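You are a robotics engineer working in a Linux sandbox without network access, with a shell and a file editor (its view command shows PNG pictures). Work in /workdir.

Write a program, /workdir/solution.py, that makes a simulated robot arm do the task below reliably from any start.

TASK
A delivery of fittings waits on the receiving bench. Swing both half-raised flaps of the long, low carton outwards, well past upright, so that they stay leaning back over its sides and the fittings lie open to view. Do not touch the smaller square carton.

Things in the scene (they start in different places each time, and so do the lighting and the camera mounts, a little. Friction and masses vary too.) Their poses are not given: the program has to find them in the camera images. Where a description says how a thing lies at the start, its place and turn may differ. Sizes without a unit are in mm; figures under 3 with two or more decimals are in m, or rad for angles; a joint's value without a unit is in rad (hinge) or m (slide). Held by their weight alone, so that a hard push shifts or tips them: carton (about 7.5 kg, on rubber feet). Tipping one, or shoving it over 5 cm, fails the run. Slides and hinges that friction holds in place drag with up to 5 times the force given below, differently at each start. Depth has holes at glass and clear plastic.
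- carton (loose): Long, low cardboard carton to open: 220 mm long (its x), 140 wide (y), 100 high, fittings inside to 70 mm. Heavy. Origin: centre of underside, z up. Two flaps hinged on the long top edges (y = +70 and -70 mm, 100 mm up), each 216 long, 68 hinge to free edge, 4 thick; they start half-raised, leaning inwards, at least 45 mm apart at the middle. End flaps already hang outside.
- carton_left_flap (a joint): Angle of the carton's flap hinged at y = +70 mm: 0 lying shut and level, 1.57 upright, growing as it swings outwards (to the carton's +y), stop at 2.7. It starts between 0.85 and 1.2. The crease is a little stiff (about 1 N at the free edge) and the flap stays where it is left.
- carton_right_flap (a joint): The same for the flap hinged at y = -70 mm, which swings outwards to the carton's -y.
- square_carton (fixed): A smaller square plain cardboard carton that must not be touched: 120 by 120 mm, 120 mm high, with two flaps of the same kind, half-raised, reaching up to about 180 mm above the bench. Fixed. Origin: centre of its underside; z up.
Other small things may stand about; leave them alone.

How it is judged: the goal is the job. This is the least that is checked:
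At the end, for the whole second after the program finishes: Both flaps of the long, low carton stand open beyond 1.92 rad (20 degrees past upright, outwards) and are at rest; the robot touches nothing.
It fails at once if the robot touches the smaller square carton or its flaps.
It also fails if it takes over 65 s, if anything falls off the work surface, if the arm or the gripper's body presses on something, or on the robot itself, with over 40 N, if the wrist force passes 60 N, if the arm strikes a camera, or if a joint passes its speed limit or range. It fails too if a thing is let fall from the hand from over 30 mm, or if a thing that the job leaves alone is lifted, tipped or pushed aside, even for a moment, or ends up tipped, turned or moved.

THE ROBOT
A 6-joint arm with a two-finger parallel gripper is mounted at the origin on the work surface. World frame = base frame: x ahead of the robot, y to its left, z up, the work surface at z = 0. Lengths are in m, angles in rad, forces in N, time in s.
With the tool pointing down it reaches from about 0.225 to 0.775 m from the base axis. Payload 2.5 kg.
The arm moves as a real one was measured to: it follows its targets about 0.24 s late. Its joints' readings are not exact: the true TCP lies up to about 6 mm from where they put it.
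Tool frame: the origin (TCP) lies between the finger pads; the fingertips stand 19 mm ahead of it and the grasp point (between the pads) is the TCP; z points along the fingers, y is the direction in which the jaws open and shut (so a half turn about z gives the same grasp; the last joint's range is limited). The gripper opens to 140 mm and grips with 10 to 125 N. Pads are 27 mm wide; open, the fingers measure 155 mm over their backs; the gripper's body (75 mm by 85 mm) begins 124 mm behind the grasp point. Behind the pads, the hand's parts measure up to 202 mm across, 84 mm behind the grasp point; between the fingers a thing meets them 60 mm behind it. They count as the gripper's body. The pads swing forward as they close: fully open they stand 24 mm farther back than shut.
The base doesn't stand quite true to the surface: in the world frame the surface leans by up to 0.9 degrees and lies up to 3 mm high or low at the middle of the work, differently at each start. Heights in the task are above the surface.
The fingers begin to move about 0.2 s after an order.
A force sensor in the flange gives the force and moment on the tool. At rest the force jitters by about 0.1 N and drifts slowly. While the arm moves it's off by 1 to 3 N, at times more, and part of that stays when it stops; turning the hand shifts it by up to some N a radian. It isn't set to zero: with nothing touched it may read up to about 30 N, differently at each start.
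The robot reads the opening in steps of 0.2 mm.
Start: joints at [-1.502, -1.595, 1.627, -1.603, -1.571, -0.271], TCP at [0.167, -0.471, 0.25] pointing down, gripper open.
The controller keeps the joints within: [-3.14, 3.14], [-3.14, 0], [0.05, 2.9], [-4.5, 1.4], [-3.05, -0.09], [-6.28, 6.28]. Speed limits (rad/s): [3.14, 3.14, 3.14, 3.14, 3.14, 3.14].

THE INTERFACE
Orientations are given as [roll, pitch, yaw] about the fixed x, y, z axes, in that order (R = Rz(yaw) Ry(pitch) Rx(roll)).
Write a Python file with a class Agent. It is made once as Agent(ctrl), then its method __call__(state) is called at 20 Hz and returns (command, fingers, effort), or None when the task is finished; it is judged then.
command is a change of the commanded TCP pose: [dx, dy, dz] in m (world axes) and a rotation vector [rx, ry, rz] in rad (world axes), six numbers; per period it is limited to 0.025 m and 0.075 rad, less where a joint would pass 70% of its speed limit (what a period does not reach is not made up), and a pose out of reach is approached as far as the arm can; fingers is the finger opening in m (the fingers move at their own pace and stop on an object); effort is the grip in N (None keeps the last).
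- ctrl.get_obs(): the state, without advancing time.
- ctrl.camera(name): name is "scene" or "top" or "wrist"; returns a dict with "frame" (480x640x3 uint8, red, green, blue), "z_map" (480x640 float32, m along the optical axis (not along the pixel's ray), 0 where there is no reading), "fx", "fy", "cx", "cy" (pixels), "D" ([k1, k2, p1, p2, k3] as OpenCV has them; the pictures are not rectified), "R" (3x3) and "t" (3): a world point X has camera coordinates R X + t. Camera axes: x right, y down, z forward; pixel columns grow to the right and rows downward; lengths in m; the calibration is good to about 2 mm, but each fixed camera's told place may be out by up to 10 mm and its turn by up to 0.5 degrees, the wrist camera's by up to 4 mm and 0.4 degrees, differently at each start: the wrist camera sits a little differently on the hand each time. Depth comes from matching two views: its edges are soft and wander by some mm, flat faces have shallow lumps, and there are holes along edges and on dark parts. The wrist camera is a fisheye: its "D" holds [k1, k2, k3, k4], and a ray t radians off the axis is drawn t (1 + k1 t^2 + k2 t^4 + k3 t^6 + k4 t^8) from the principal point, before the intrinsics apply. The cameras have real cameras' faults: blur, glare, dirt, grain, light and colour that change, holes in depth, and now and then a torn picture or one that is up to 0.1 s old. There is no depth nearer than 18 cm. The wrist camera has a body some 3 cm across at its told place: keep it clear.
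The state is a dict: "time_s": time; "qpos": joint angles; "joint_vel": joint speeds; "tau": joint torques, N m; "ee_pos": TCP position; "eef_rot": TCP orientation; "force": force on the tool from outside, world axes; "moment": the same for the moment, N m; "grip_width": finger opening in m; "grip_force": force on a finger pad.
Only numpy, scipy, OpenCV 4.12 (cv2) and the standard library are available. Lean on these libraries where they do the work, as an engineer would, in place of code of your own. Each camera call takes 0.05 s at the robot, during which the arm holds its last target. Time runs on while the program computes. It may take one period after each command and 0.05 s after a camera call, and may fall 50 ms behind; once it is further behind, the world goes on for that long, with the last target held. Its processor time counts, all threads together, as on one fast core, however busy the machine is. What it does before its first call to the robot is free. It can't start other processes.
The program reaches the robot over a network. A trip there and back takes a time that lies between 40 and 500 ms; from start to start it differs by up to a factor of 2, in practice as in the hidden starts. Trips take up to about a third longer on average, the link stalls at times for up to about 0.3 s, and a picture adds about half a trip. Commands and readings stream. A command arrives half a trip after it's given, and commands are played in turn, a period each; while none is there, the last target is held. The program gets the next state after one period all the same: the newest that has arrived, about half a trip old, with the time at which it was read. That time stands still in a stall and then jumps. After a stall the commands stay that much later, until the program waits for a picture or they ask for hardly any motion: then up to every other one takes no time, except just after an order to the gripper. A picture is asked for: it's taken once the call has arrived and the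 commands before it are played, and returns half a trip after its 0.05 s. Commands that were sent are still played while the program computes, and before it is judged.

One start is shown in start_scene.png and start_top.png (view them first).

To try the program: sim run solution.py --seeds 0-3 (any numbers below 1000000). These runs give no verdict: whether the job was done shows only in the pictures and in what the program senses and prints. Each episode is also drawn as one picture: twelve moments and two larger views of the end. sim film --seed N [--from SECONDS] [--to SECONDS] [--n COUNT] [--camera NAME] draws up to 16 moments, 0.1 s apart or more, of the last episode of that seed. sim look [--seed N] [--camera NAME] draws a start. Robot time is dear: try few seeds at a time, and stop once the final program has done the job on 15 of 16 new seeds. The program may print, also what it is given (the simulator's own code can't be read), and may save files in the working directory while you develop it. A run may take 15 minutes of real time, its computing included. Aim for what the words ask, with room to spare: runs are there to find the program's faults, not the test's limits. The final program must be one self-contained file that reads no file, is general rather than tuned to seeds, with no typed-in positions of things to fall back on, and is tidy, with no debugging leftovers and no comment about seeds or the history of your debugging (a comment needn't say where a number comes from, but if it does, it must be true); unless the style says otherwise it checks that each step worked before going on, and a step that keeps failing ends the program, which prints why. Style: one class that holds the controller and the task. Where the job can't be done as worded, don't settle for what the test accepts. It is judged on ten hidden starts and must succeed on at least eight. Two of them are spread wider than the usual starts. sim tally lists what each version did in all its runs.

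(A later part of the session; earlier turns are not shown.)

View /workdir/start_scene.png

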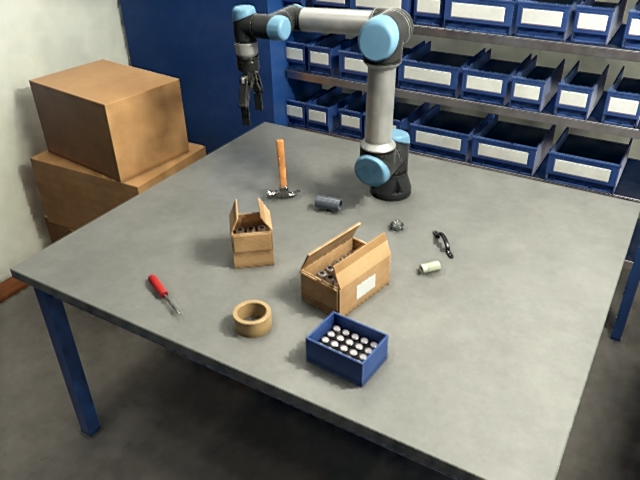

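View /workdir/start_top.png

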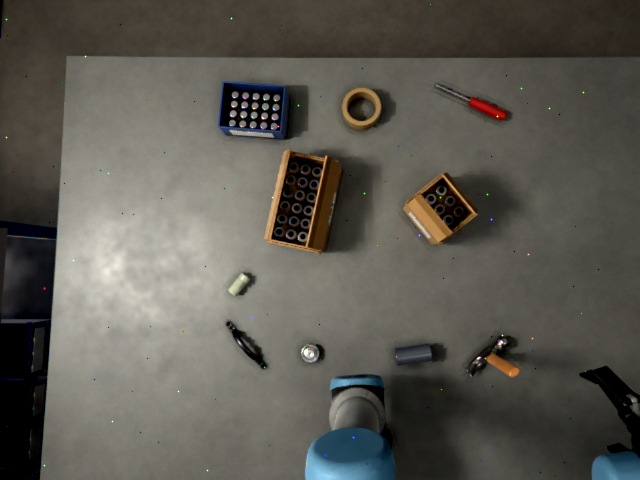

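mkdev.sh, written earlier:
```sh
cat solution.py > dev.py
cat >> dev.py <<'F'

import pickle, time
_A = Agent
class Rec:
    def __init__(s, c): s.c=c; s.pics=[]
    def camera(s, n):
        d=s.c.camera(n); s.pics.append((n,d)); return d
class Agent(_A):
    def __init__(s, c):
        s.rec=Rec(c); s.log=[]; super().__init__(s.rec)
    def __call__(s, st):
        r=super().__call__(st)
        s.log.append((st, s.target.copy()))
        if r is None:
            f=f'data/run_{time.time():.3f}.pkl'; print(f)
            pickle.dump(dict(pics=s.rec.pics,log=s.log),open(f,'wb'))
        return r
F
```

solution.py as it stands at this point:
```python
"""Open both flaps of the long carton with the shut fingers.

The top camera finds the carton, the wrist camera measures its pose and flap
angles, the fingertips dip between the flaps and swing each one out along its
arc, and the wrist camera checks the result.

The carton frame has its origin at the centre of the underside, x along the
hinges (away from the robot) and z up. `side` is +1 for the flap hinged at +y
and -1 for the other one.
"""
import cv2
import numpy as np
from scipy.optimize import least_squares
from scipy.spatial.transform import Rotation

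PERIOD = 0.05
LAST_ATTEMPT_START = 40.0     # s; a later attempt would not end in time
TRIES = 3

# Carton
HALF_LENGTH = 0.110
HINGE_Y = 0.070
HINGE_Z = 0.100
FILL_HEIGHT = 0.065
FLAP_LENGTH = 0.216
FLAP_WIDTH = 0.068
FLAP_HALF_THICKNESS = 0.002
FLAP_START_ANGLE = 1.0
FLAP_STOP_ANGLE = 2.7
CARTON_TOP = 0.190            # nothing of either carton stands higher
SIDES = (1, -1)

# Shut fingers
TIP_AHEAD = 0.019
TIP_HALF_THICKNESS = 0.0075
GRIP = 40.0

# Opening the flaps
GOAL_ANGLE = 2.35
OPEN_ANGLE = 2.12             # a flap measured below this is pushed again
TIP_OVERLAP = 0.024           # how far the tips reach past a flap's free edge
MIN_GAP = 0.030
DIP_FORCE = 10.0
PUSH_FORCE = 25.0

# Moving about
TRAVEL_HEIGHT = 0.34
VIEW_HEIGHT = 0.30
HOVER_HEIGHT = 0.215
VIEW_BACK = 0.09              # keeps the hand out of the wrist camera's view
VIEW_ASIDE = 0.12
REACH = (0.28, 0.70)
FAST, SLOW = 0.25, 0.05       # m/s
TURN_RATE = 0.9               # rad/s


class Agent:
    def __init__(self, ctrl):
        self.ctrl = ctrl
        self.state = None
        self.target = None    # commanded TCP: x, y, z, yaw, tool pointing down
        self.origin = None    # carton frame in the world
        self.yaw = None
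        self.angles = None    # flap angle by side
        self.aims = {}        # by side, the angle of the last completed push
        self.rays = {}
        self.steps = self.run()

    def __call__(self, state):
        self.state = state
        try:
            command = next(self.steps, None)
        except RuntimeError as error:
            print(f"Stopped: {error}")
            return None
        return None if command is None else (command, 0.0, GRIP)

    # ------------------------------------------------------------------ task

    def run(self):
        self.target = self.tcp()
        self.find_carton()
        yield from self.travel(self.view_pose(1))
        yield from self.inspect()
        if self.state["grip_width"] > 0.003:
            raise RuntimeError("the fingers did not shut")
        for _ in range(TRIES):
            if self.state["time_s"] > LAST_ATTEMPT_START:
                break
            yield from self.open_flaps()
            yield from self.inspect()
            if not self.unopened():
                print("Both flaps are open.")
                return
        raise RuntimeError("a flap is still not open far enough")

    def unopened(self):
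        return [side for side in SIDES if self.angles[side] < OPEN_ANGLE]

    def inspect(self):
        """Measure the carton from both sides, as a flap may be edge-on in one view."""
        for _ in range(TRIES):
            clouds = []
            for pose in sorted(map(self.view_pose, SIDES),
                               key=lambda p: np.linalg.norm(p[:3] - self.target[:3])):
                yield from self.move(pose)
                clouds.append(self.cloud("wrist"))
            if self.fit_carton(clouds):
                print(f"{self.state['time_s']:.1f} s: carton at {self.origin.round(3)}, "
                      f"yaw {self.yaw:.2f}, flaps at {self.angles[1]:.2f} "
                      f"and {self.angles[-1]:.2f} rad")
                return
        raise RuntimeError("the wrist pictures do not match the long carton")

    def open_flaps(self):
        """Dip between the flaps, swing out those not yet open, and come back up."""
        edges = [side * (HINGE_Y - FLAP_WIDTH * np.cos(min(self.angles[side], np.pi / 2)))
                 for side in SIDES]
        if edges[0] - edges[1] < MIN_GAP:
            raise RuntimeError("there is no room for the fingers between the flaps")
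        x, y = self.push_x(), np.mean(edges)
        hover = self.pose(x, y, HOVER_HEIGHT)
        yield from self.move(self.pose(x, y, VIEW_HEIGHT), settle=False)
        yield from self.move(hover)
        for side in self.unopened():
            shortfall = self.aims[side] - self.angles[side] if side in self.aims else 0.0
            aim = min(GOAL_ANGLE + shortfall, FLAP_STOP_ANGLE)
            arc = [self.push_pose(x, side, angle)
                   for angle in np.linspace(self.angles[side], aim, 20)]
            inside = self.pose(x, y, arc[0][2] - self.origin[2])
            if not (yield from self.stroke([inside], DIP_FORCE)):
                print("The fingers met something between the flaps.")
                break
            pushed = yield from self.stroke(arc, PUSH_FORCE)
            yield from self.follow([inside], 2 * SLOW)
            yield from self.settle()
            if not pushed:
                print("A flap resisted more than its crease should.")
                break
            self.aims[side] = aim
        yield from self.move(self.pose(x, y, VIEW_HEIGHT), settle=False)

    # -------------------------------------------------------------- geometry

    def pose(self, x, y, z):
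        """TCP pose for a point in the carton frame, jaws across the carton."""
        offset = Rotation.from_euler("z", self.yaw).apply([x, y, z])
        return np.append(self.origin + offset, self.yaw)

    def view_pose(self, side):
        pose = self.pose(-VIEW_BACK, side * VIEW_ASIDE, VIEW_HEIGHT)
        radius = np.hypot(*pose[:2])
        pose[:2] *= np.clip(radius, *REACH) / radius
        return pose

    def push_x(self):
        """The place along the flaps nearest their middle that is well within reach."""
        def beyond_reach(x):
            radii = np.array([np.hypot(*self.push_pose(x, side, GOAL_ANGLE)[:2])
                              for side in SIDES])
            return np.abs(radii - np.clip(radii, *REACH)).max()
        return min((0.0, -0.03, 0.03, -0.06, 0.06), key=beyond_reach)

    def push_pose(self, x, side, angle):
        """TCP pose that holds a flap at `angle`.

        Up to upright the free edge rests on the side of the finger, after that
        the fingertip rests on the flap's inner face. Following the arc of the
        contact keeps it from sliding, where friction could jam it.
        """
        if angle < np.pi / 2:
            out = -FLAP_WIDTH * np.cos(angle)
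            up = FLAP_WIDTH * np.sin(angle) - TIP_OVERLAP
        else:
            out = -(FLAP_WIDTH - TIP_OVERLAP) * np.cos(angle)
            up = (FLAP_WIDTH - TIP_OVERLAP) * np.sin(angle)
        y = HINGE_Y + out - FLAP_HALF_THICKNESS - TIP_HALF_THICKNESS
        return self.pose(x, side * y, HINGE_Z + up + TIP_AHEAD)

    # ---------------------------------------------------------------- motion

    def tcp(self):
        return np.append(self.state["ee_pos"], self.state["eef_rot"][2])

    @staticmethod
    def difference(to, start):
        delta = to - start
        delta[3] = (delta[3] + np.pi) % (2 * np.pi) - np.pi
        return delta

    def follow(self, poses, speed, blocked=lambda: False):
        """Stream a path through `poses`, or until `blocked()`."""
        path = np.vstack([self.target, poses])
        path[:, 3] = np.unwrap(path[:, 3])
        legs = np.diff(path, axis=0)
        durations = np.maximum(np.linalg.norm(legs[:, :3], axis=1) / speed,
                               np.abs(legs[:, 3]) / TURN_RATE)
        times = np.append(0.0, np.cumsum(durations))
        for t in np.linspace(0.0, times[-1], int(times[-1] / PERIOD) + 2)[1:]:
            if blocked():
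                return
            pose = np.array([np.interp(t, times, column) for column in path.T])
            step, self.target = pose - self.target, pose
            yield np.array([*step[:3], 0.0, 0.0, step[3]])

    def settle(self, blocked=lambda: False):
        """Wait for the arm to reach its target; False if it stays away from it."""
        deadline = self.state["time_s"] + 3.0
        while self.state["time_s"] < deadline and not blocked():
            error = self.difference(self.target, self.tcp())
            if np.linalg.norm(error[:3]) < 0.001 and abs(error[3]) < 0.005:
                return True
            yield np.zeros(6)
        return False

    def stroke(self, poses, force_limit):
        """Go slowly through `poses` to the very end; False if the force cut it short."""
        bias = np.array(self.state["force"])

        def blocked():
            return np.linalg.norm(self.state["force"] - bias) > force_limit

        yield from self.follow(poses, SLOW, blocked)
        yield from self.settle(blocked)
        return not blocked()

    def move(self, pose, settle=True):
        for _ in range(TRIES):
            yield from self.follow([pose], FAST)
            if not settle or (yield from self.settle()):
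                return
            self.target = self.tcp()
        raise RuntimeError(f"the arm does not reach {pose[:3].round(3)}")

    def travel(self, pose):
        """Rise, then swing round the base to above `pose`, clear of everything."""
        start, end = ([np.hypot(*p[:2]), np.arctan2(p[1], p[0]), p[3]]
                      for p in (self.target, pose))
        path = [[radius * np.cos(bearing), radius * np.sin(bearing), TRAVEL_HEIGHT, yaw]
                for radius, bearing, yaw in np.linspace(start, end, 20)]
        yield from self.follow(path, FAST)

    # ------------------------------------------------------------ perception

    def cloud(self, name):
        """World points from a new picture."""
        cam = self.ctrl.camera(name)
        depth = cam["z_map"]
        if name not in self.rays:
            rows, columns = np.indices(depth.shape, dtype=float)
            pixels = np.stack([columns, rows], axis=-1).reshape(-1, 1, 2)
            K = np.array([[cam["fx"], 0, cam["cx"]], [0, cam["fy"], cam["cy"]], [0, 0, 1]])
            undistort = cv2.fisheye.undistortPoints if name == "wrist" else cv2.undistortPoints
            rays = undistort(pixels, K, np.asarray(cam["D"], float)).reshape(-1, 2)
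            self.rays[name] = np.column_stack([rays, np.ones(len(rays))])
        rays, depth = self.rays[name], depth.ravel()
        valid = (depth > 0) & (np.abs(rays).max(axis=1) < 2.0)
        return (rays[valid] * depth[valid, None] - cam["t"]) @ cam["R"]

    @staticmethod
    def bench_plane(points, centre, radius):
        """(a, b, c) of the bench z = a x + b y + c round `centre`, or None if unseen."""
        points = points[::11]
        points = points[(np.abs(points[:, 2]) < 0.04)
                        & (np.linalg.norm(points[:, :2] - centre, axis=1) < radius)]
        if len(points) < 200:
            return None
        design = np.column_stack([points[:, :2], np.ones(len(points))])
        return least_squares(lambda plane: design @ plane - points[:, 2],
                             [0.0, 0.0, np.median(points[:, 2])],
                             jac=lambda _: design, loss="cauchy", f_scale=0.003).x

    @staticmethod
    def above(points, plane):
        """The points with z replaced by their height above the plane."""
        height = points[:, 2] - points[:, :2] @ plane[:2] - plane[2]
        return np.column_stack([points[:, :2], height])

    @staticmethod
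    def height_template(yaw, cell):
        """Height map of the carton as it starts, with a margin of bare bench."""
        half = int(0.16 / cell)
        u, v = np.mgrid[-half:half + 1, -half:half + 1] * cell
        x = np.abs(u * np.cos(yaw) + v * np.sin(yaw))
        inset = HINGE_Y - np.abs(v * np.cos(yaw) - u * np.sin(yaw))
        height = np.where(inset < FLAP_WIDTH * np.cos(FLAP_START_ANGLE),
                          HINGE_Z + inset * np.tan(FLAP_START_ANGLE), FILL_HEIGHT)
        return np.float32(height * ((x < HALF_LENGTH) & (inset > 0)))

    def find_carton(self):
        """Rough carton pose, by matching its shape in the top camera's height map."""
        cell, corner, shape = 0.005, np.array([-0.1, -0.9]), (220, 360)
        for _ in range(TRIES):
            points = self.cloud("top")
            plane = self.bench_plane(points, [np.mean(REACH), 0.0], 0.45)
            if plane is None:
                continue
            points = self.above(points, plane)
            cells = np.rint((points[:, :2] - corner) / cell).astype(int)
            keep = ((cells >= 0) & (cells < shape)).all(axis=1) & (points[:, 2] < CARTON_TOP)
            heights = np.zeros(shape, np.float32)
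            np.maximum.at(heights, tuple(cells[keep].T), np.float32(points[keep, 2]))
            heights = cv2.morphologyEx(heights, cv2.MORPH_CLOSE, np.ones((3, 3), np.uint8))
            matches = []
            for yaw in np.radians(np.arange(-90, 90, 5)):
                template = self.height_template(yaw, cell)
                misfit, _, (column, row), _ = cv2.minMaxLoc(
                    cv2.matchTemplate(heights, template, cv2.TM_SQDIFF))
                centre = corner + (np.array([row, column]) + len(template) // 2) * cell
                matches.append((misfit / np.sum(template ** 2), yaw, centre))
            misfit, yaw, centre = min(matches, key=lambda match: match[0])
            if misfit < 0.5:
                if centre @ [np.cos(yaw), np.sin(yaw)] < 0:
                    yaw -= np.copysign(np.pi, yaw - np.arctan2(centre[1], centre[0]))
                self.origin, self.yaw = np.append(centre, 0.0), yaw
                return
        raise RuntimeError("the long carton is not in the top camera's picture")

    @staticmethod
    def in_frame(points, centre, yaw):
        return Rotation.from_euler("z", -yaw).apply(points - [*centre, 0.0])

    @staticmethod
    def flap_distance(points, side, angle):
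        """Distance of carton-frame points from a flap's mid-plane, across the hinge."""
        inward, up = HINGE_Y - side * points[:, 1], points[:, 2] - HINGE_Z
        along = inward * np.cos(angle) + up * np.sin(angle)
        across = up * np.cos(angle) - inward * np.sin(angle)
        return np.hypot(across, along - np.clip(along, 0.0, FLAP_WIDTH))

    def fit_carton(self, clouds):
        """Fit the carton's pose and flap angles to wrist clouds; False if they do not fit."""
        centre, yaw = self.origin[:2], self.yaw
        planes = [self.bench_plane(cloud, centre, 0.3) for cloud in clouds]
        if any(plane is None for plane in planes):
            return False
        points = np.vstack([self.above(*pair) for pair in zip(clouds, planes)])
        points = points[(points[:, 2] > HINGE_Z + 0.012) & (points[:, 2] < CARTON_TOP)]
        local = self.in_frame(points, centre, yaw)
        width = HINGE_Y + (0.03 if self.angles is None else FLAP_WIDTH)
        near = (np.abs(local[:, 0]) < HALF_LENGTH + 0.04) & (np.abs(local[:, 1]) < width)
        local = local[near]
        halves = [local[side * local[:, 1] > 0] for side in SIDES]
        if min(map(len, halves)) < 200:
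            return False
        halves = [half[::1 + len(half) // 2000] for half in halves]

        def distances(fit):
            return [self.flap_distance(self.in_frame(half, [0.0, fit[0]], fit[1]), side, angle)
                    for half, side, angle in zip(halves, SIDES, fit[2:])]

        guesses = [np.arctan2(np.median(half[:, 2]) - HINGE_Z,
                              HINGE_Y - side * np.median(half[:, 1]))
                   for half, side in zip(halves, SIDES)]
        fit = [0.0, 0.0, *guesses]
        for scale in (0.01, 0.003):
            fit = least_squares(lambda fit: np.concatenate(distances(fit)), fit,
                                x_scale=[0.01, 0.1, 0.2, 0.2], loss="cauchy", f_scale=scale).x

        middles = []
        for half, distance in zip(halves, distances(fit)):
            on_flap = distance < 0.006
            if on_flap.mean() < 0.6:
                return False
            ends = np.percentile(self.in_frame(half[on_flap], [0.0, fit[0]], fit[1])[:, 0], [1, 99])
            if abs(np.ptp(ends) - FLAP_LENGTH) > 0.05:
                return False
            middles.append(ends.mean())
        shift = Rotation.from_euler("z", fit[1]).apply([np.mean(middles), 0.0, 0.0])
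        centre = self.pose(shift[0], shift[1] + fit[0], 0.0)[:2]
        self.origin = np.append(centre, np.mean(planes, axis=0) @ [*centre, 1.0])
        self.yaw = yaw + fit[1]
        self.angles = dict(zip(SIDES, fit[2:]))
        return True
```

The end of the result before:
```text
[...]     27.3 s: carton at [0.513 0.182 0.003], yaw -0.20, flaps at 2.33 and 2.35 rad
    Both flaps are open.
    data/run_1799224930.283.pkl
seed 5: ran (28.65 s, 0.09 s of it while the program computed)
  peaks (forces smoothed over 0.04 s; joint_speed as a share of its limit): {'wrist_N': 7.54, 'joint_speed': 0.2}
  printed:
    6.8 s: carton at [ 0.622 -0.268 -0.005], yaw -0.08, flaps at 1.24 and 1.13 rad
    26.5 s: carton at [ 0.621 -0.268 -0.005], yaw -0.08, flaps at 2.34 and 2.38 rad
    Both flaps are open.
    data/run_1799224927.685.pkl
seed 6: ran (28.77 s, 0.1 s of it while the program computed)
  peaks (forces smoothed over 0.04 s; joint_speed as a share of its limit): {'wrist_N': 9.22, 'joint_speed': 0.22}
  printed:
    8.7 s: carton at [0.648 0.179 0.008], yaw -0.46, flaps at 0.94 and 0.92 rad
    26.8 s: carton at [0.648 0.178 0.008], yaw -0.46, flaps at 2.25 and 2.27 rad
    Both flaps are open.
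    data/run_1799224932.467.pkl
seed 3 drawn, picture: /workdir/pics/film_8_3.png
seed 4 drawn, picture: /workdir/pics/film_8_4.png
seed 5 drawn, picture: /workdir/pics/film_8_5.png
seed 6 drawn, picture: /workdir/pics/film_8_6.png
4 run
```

```bash
cd /workdir; cat > margins.py <<'E'
import pickle,glob,sys,numpy as np
src=open('solution.py').read()
src=src.replace("            if misfit < 0.5:","            other=min(m[0] for m in matches if np.linalg.norm(m[2]-centre)>.12) if any(np.linalg.norm(m[2]-centre)>.12 for m in matches) else 9\n            print(f'misfit {misfit:.2f} other {other:.2f}',end=' | ')\n            if misfit < 0.5:")
src=src.replace("            middles.append(","            print(f'{on_flap.mean():.2f}/{np.ptp(ends)*1e3:.0f}/{len(half)}',end=' ')\n            middles.append(")
exec(src)
class C:
    def __init__(s,p): s.p=list(p)
    def camera(s,n): return s.p.pop(0)[1]
for f in sorted(glob.glob('data/run*')):
    d=pickle.load(open(f,'rb')); c=C(d['pics']); a=Agent(c); a.find_carton(); o,y=a.origin,a.yaw
    while len(c.p)>1:
        if not a.fit_carton([a.cloud('wrist'),a.cloud('wrist')]): print('FAIL',end=' ')
    print('| top err',(a.in_frame((o-a.origin)[None],[0,0],a.yaw)[0,:2]*1e3).round(),round(y-a.yaw,2))
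E
python3 margins.py
```

View /workdir/pics/film_8_6.png

```text
misfit 0.18 other 0.53 | 0.97/210/1884 1.00/209/1907 0.99/206/1849 0.97/209/1780 | top err [12.  5.] 0.01
misfit 0.23 other 0.43 | 0.96/209/1899 1.00/209/1745 0.99/206/1860 0.96/208/1696 0.99/206/1860 0.97/208/1696 0.99/206/1856 0.97/208/1695 | top err [6. 7.] -0.07
misfit 0.19 other 0.42 | 0.96/209/1913 0.99/207/1893 0.99/206/1965 0.96/208/1935 | top err [  2. -10.] -0.06
misfit 0.22 other 0.44 | 0.98/210/1976 1.00/210/1467 0.99/208/1694 0.97/209/1649 | top err [-7.  2.] -0.01
misfit 0.20 other 0.53 | 0.96/210/1539 0.99/206/1987 0.99/207/1617 0.97/209/1978 | top err [-8.  1.] -0.06
misfit 0.20 other 0.51 | 0.97/209/1521 1.00/208/1667 0.99/208/1989 0.96/210/1985 | top err [-2. -5.] -0.06
```

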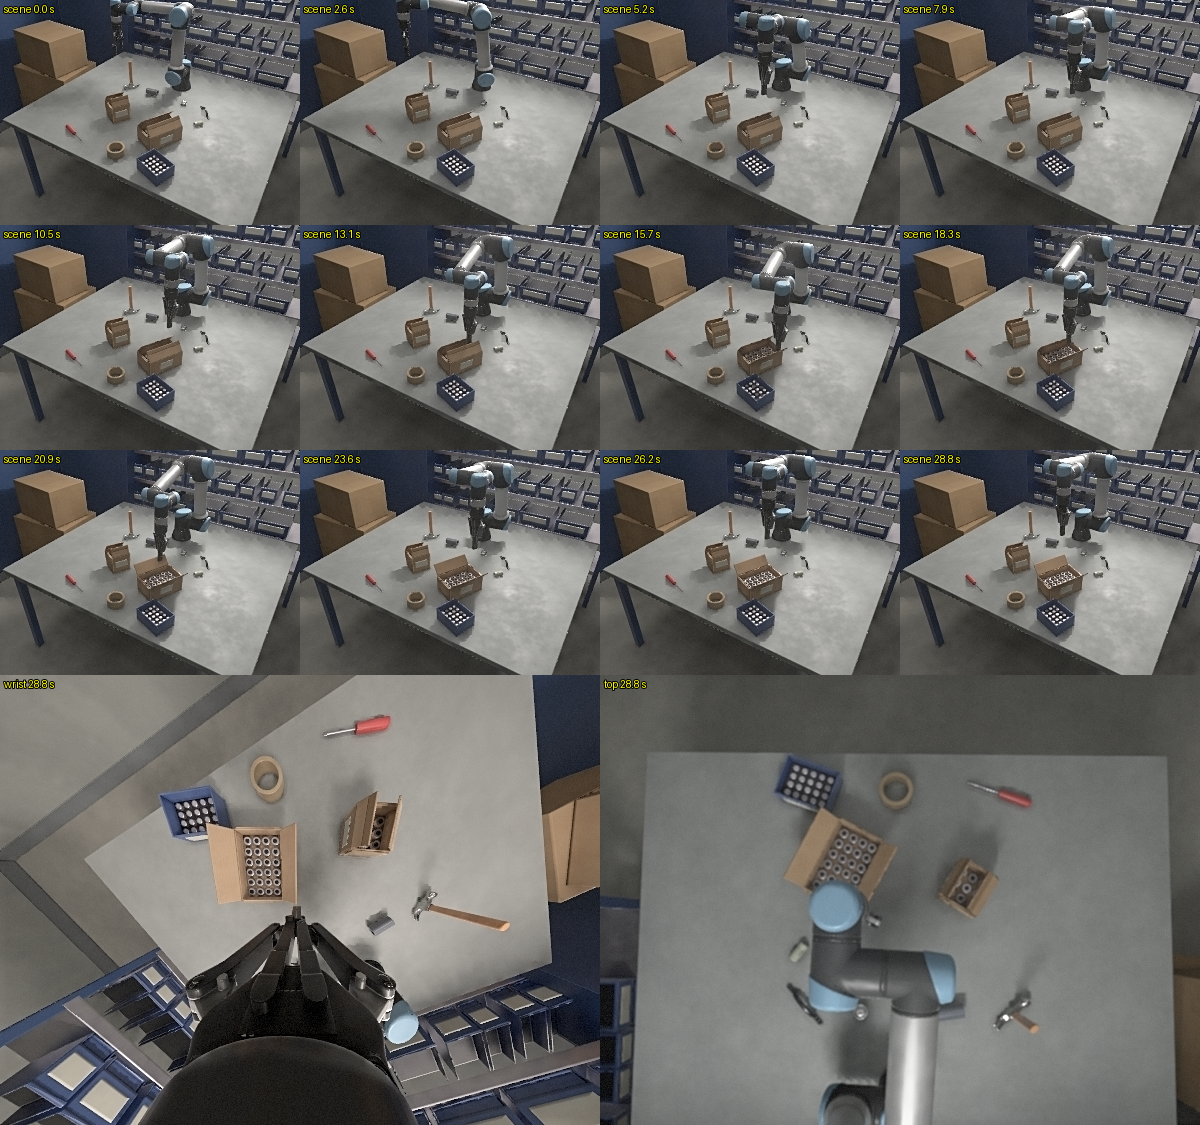

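```bash
cd /workdir; python3 - <<'E'
s=open('solution.py').read()
s=s.replace("if misfit < 0.5:","if misfit < MAX_MISFIT:")
s=s.replace("SIDES = (1, -1)\n","SIDES = (1, -1)\nMAX_MISFIT = 0.4              # relative squared error of a height-map match\n")
open('solution.py','w').write(s)
E
sim run solution.py --seeds 100-107
```

```text
seed 100: ran (30.69 s, 0.08 s of it while the program computed)
  peaks (forces smoothed over 0.04 s; joint_speed as a share of its limit): {'wrist_N': 5.18, 'joint_speed': 0.26}
  printed:
    8.8 s: carton at [0.601 0.167 0.003], yaw -0.97, flaps at 0.96 and 1.24 rad
    28.5 s: carton at [0.601 0.167 0.003], yaw -0.97, flaps at 2.31 and 2.30 rad
    Both flaps are open.
seed 101: ran (29.37 s, 0.05 s of it while the program computed)
  peaks (forces smoothed over 0.04 s; joint_speed as a share of its limit): {'wrist_N': 9.7, 'joint_speed': 0.2}
  printed:
    7.1 s: carton at [ 0.591 -0.107  0.005], yaw 0.19, flaps at 0.98 and 1.16 rad
    27.2 s: carton at [ 0.591 -0.106  0.005], yaw 0.19, flaps at 2.24 and 2.30 rad
    Both flaps are open.
seed 102: ran (32.59 s, 0.08 s of it while the program computed)
  peaks (forces smoothed over 0.04 s; joint_speed as a share of its limit): {'wrist_N': 11.55, 'joint_speed': 0.22}
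  printed:
    9.6 s: carton at [ 0.606  0.21  -0.   ], yaw -0.54, flaps at 0.97 and 0.95 rad
    30.2 s: carton at [ 0.606  0.21  -0.   ], yaw -0.54, flaps at 2.39 and 2.32 rad
    Both flaps are open.
seed 103: ran (28.22 s, 0.07 s of it while the program computed)
  peaks (forces smoothed over 0.04 s; joint_speed as a share of its limit): {'wrist_N': 8.19, 'joint_speed': 0.19}
  printed:
    6.5 s: carton at [ 0.439 -0.245  0.   ], yaw 0.19, flaps at 1.05 and 1.05 rad
    26.0 s: carton at [ 0.439 -0.245  0.   ], yaw 0.19, flaps at 2.24 and 2.33 rad
    Both flaps are open.
seed 104: ran (31.02 s, 0.07 s of it while the program computed)
  peaks (forces smoothed over 0.04 s; joint_speed as a share of its limit): {'wrist_N': 12.54, 'joint_speed': 0.23}
  printed:
    8.7 s: carton at [0.593 0.135 0.008], yaw -0.67, flaps at 1.18 and 0.92 rad
    28.9 s: carton at [0.593 0.135 0.008], yaw -0.67, flaps at 2.27 and 2.19 rad
    Both flaps are open.
seed 105: ran (29.99 s, 0.07 s of it while the program computed)
  peaks (forces smoothed over 0.04 s; joint_speed as a share of its limit): {'wrist_N': 9.88, 'joint_speed': 0.19}
  printed:
    8.4 s: carton at [0.501 0.171 0.007], yaw 0.08, flaps at 1.00 and 1.10 rad
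    27.9 s: carton at [0.501 0.171 0.007], yaw 0.08, flaps at 2.23 and 2.32 rad
    Both flaps are open.
seed 106: ran (29.03 s, 0.08 s of it while the program computed)
  peaks (forces smoothed over 0.04 s; joint_speed as a share of its limit): {'wrist_N': 8.15, 'joint_speed': 0.19}
  printed:
    6.5 s: carton at [ 0.46  -0.345  0.003], yaw -0.13, flaps at 0.90 and 1.11 rad
    26.8 s: carton at [ 0.46  -0.345  0.003], yaw -0.13, flaps at 2.26 and 2.23 rad
    Both flaps are open.
seed 107: ran (31.4 s, 0.07 s of it while the program computed)
  peaks (forces smoothed over 0.04 s; joint_speed as a share of its limit): {'wrist_N': 5.27, 'joint_speed': 0.19}
  printed:
    8.9 s: carton at [0.551 0.202 0.003], yaw 0.09, flaps at 1.18 and 0.98 rad
    29.2 s: carton at [0.55  0.202 0.003], yaw 0.09, flaps at 2.28 and 2.29 rad
    Both flaps are open.
seed 100 drawn, picture: /workdir/pics/film_16_100.png
seed 101 drawn, picture: /workdir/pics/film_16_101.png
seed 102 drawn, picture: /workdir/pics/film_16_102.png
seed 103 drawn, picture: /workdir/pics/film_16_103.png
seed 104 drawn, picture: /workdir/pics/film_16_104.png
seed 105 drawn, picture: /workdir/pics/film_16_105.png
seed 106 drawn, picture: /workdir/pics/film_16_106.png
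seed 107 drawn, picture: /workdir/pics/film_16_107.png
8 run
```

```bash
cd /workdir; sim run solution.py --seeds 108-115 | grep -v drawn; python3 -c "
import cv2,glob,numpy as np
for name,r in(('a',range(100,108)),('b',range(108,116))):
    t=[]
    for s in r:
        im=cv2.imread(glob.glob(f'pics/film_*_{s}.png')[0])
        t.append(np.hstack([np.vstack([im[:225,:300],im[450:675,900:]]),im[675:1125,:600]]))
    cv2.imwrite(name+'.png',np.vstack([np.hstack(t[i:i+2]) for i in range(0,8,2)]))
"; sim tally
```

View /workdir/a.png

View /workdir/b.png

```text
seed 108: ran (30.38 s, 0.08 s of it while the program computed)
  peaks (forces smoothed over 0.04 s; joint_speed as a share of its limit): {'wrist_N': 8.11, 'joint_speed': 0.2}
  printed:
    8.7 s: carton at [0.547 0.227 0.007], yaw 0.17, flaps at 1.12 and 1.08 rad
    28.2 s: carton at [0.546 0.227 0.007], yaw 0.17, flaps at 2.29 and 2.30 rad
    Both flaps are open.
seed 109: ran (30.9 s, 0.07 s of it while the program computed)
  peaks (forces smoothed over 0.04 s; joint_speed as a share of its limit): {'wrist_N': 6.96, 'joint_speed': 0.21}
  printed:
    7.3 s: carton at [ 0.566 -0.316  0.012], yaw -0.55, flaps at 1.26 and 1.21 rad
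    28.5 s: carton at [ 0.566 -0.316  0.012], yaw -0.56, flaps at 2.18 and 2.37 rad
    Both flaps are open.
seed 110: ran (27.9 s, 0.06 s of it while the program computed)
  peaks (forces smoothed over 0.04 s; joint_speed as a share of its limit): {'wrist_N': 9.72, 'joint_speed': 0.19}
  printed:
    6.8 s: carton at [ 0.495 -0.123  0.007], yaw 0.14, flaps at 1.06 and 1.06 rad
    25.8 s: carton at [ 0.494 -0.123  0.007], yaw 0.13, flaps at 2.22 and 2.23 rad
    Both flaps are open.
seed 111: ran (33.67 s, 0.09 s of it while the program computed)
  peaks (forces smoothed over 0.04 s; joint_speed as a share of its limit): {'wrist_N': 13.41, 'joint_speed': 0.22}
  printed:
    9.5 s: carton at [0.601 0.261 0.005], yaw 0.22, flaps at 0.97 and 1.01 rad
    31.2 s: carton at [0.601 0.261 0.005], yaw 0.22, flaps at 2.27 and 2.30 rad
    Both flaps are open.
seed 112: ran (33.6 s, 0.08 s of it while the program computed)
  peaks (forces smoothed over 0.04 s; joint_speed as a share of its limit): {'wrist_N': 11.35, 'joint_speed': 0.19}
  printed:
    9.6 s: carton at [0.486 0.22  0.007], yaw -0.63, flaps at 1.13 and 0.91 rad
    31.2 s: carton at [0.485 0.219 0.007], yaw -0.63, flaps at 2.19 and 2.18 rad
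    Both flaps are open.
seed 113: ran (29.08 s)
  peaks (forces smoothed over 0.04 s; joint_speed as a share of its limit): {'wrist_N': 7.48, 'joint_speed': 0.21}
  printed:
    7.8 s: carton at [0.456 0.051 0.004], yaw -0.06, flaps at 1.16 and 1.06 rad
    27.0 s: carton at [0.456 0.051 0.004], yaw -0.07, flaps at 2.29 and 2.35 rad
    Both flaps are open.
seed 114: ran (28.37 s, 0.07 s of it while the program computed)
  peaks (forces smoothed over 0.04 s; joint_speed as a share of its limit): {'wrist_N': 14.81, 'joint_speed': 0.19}
  printed:
    6.5 s: carton at [ 0.458 -0.226  0.002], yaw 0.20, flaps at 0.94 and 0.94 rad
    26.1 s: carton at [ 0.459 -0.227  0.002], yaw 0.20, flaps at 2.29 and 2.33 rad
    Both flaps are open.
seed 115: ran (27.08 s, 0.08 s of it while the program computed)
  peaks (forces smoothed over 0.04 s; joint_speed as a share of its limit): {'wrist_N': 16.33, 'joint_speed': 0.23}
  printed:
    6.3 s: carton at [ 0.489 -0.307  0.001], yaw 0.46, flaps at 1.05 and 0.94 rad
    25.1 s: carton at [ 0.489 -0.307  0.001], yaw 0.46, flaps at 2.35 and 2.36 rad
    Both flaps are open.
8 run
version 1, cap.py: 2 runs, on seeds 1-2; peak wrist force 2 N, highest fall 0 mm, largest shift of a thing to be left alone 0 mm
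version 2, dev.py: 2 runs, on seeds 1-2; peak wrist force 9 N, highest fall 0 mm, largest shift of a thing to be left alone 0 mm
version 3, dev.py: 4 runs, on seeds 3-6; peak wrist force 11 N, highest fall 0 mm, largest shift of a thing to be left alone 0 mm
version 4, solution.py as it stands: 16 runs, on seeds 100-115; peak wrist force 16 N, highest fall 0 mm, largest shift of a thing to be left alone 0 mm
```

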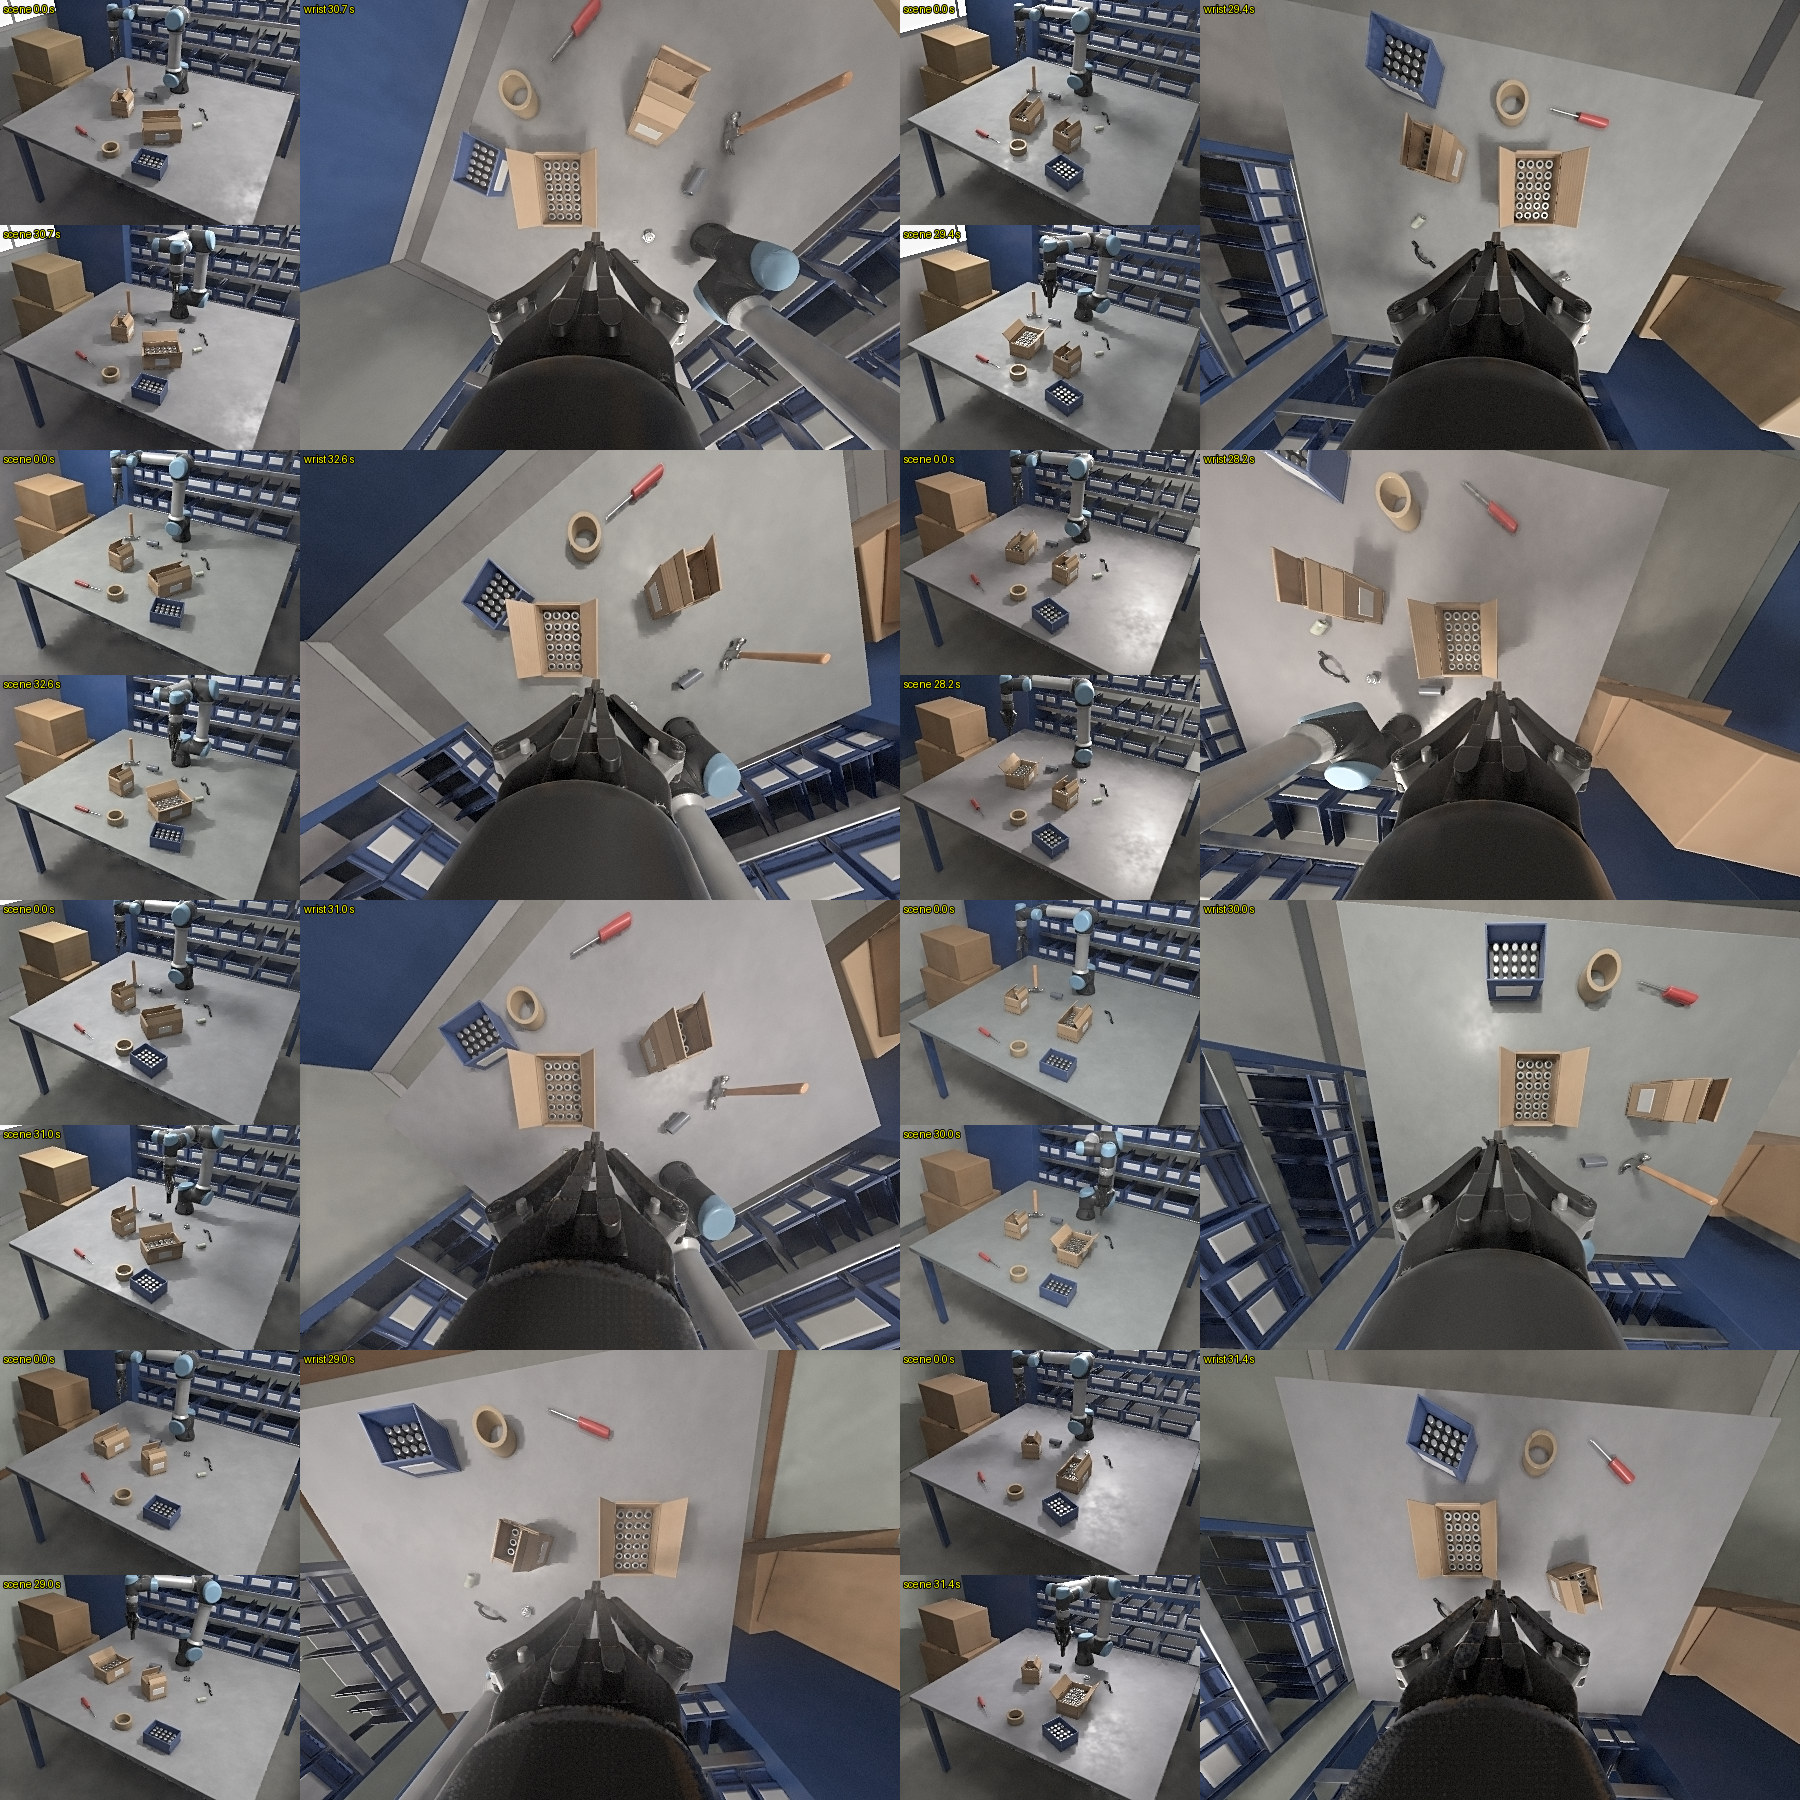

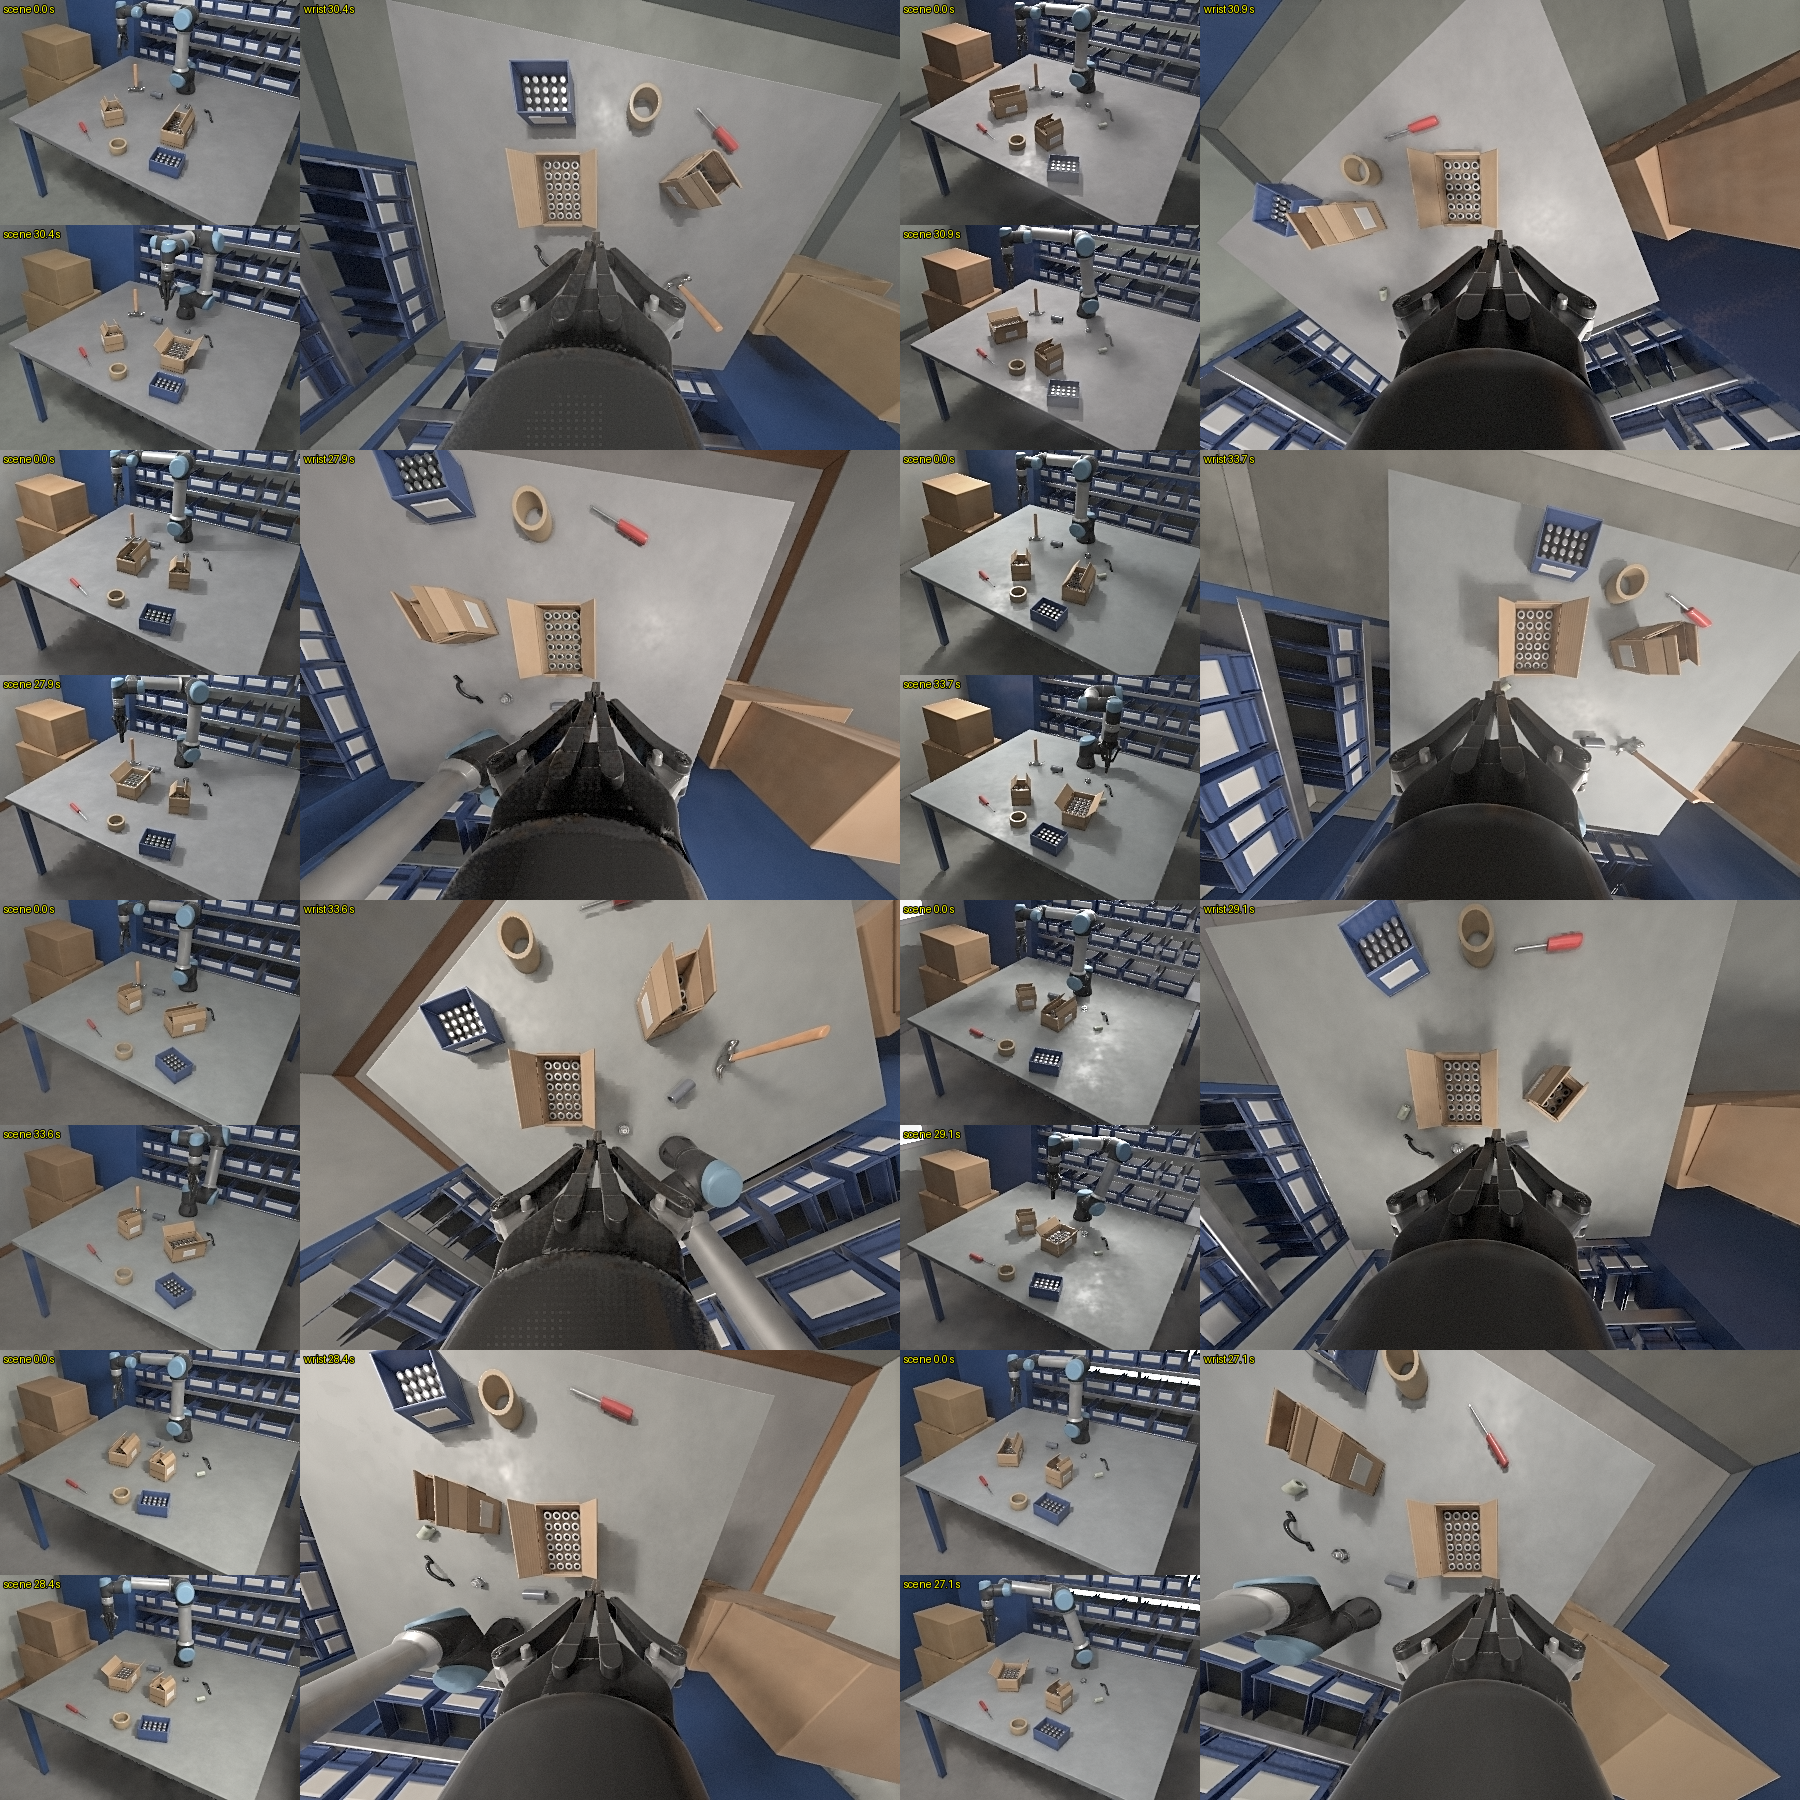

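```bash
cd /workdir; rm -rf cap.py dev.py mkdev.sh t0.py an.py f.py view.py margins.py a.png b.png m.png data __pycache__; grep -nE "seed|pickle|open\(|debug" solution.py; sed -n 55,235p solution.py; ls
```

```text
TURN_RATE = 0.9               # rad/s


class Agent:
    def __init__(self, ctrl):
        self.ctrl = ctrl
        self.state = None
        self.target = None    # commanded TCP: x, y, z, yaw, tool pointing down
        self.origin = None    # carton frame in the world
        self.yaw = None
        self.angles = None    # flap angle by side
        self.aims = {}        # by side, the angle of the last completed push
        self.rays = {}
        self.steps = self.run()

    def __call__(self, state):
        self.state = state
        try:
            command = next(self.steps, None)
        except RuntimeError as error:
            print(f"Stopped: {error}")
            return None
        return None if command is None else (command, 0.0, GRIP)

    # ------------------------------------------------------------------ task

    def run(self):
        self.target = self.tcp()
        self.find_carton()
        yield from self.travel(self.view_pose(1))
        yield from self.inspect()
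        if self.state["grip_width"] > 0.003:
            raise RuntimeError("the fingers did not shut")
        for _ in range(TRIES):
            if self.state["time_s"] > LAST_ATTEMPT_START:
                break
            yield from self.open_flaps()
            yield from self.inspect()
            if not self.unopened():
                print("Both flaps are open.")
                return
        raise RuntimeError("a flap is still not open far enough")

    def unopened(self):
        return [side for side in SIDES if self.angles[side] < OPEN_ANGLE]

    def inspect(self):
        """Measure the carton from both sides, as a flap may be edge-on in one view."""
        for _ in range(TRIES):
            clouds = []
            for pose in sorted(map(self.view_pose, SIDES),
                               key=lambda p: np.linalg.norm(p[:3] - self.target[:3])):
                yield from self.move(pose)
                clouds.append(self.cloud("wrist"))
            if self.fit_carton(clouds):
                print(f"{self.state['time_s']:.1f} s: carton at {self.origin.round(3)}, "
                      f"yaw {self.yaw:.2f}, flaps at {self.angles[1]:.2f} "
                      f"and {self.angles[-1]:.2f} rad")
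                return
        raise RuntimeError("the wrist pictures do not match the long carton")

    def open_flaps(self):
        """Dip between the flaps, swing out those not yet open, and come back up."""
        edges = [side * (HINGE_Y - FLAP_WIDTH * np.cos(min(self.angles[side], np.pi / 2)))
                 for side in SIDES]
        if edges[0] - edges[1] < MIN_GAP:
            raise RuntimeError("there is no room for the fingers between the flaps")
        x, y = self.push_x(), np.mean(edges)
        hover = self.pose(x, y, HOVER_HEIGHT)
        yield from self.move(self.pose(x, y, VIEW_HEIGHT), settle=False)
        yield from self.move(hover)
        for side in self.unopened():
            shortfall = self.aims[side] - self.angles[side] if side in self.aims else 0.0
            aim = min(GOAL_ANGLE + shortfall, FLAP_STOP_ANGLE)
            arc = [self.push_pose(x, side, angle)
                   for angle in np.linspace(self.angles[side], aim, 20)]
            inside = self.pose(x, y, arc[0][2] - self.origin[2])
            if not (yield from self.stroke([inside], DIP_FORCE)):
                print("The fingers met something between the flaps.")
                break
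            pushed = yield from self.stroke(arc, PUSH_FORCE)
            yield from self.follow([inside], 2 * SLOW)
            yield from self.settle()
            if not pushed:
                print("A flap resisted more than its crease should.")
                break
            self.aims[side] = aim
        yield from self.move(self.pose(x, y, VIEW_HEIGHT), settle=False)

    # -------------------------------------------------------------- geometry

    def pose(self, x, y, z):
        """TCP pose for a point in the carton frame, jaws across the carton."""
        offset = Rotation.from_euler("z", self.yaw).apply([x, y, z])
        return np.append(self.origin + offset, self.yaw)

    def view_pose(self, side):
        pose = self.pose(-VIEW_BACK, side * VIEW_ASIDE, VIEW_HEIGHT)
        radius = np.hypot(*pose[:2])
        pose[:2] *= np.clip(radius, *REACH) / radius
        return pose

    def push_x(self):
        """The place along the flaps nearest their middle that is well within reach."""
        def beyond_reach(x):
            radii = np.array([np.hypot(*self.push_pose(x, side, GOAL_ANGLE)[:2])
                              for side in SIDES])
            return np.abs(radii - np.clip(radii, *REACH)).max()
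        return min((0.0, -0.03, 0.03, -0.06, 0.06), key=beyond_reach)

    def push_pose(self, x, side, angle):
        """TCP pose that holds a flap at `angle`.

        Up to upright the free edge rests on the side of the finger, after that
        the fingertip rests on the flap's inner face. Following the arc of the
        contact keeps it from sliding, where friction could jam it.
        """
        if angle < np.pi / 2:
            out = -FLAP_WIDTH * np.cos(angle)
            up = FLAP_WIDTH * np.sin(angle) - TIP_OVERLAP
        else:
            out = -(FLAP_WIDTH - TIP_OVERLAP) * np.cos(angle)
            up = (FLAP_WIDTH - TIP_OVERLAP) * np.sin(angle)
        y = HINGE_Y + out - FLAP_HALF_THICKNESS - TIP_HALF_THICKNESS
        return self.pose(x, side * y, HINGE_Z + up + TIP_AHEAD)

    # ---------------------------------------------------------------- motion

    def tcp(self):
        return np.append(self.state["ee_pos"], self.state["eef_rot"][2])

    @staticmethod
    def difference(to, start):
        delta = to - start
        delta[3] = (delta[3] + np.pi) % (2 * np.pi) - np.pi
        return delta

    def follow(self, poses, speed, blocked=lambda: False):
        """Stream a path through `poses`, or until `blocked()`."""
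        path = np.vstack([self.target, poses])
        path[:, 3] = np.unwrap(path[:, 3])
        legs = np.diff(path, axis=0)
        durations = np.maximum(np.linalg.norm(legs[:, :3], axis=1) / speed,
                               np.abs(legs[:, 3]) / TURN_RATE)
        times = np.append(0.0, np.cumsum(durations))
        for t in np.linspace(0.0, times[-1], int(times[-1] / PERIOD) + 2)[1:]:
            if blocked():
                return
            pose = np.array([np.interp(t, times, column) for column in path.T])
            step, self.target = pose - self.target, pose
            yield np.array([*step[:3], 0.0, 0.0, step[3]])

    def settle(self, blocked=lambda: False):
        """Wait for the arm to reach its target; False if it stays away from it."""
        deadline = self.state["time_s"] + 3.0
        while self.state["time_s"] < deadline and not blocked():
            error = self.difference(self.target, self.tcp())
            if np.linalg.norm(error[:3]) < 0.001 and abs(error[3]) < 0.005:
                return True
            yield np.zeros(6)
        return False

    def stroke(self, poses, force_limit):
        """Go slowly through `poses` to the very end; False if the force cut it short."""
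        bias = np.array(self.state["force"])

        def blocked():
            return np.linalg.norm(self.state["force"] - bias) > force_limit

        yield from self.follow(poses, SLOW, blocked)
        yield from self.settle(blocked)
        return not blocked()

    def move(self, pose, settle=True):
        for _ in range(TRIES):
            yield from self.follow([pose], FAST)
            if not settle or (yield from self.settle()):
                return
            self.target = self.tcp()
        raise RuntimeError(f"the arm does not reach {pose[:3].round(3)}")

pics
solution.py
start_scene.png
start_top.png
```

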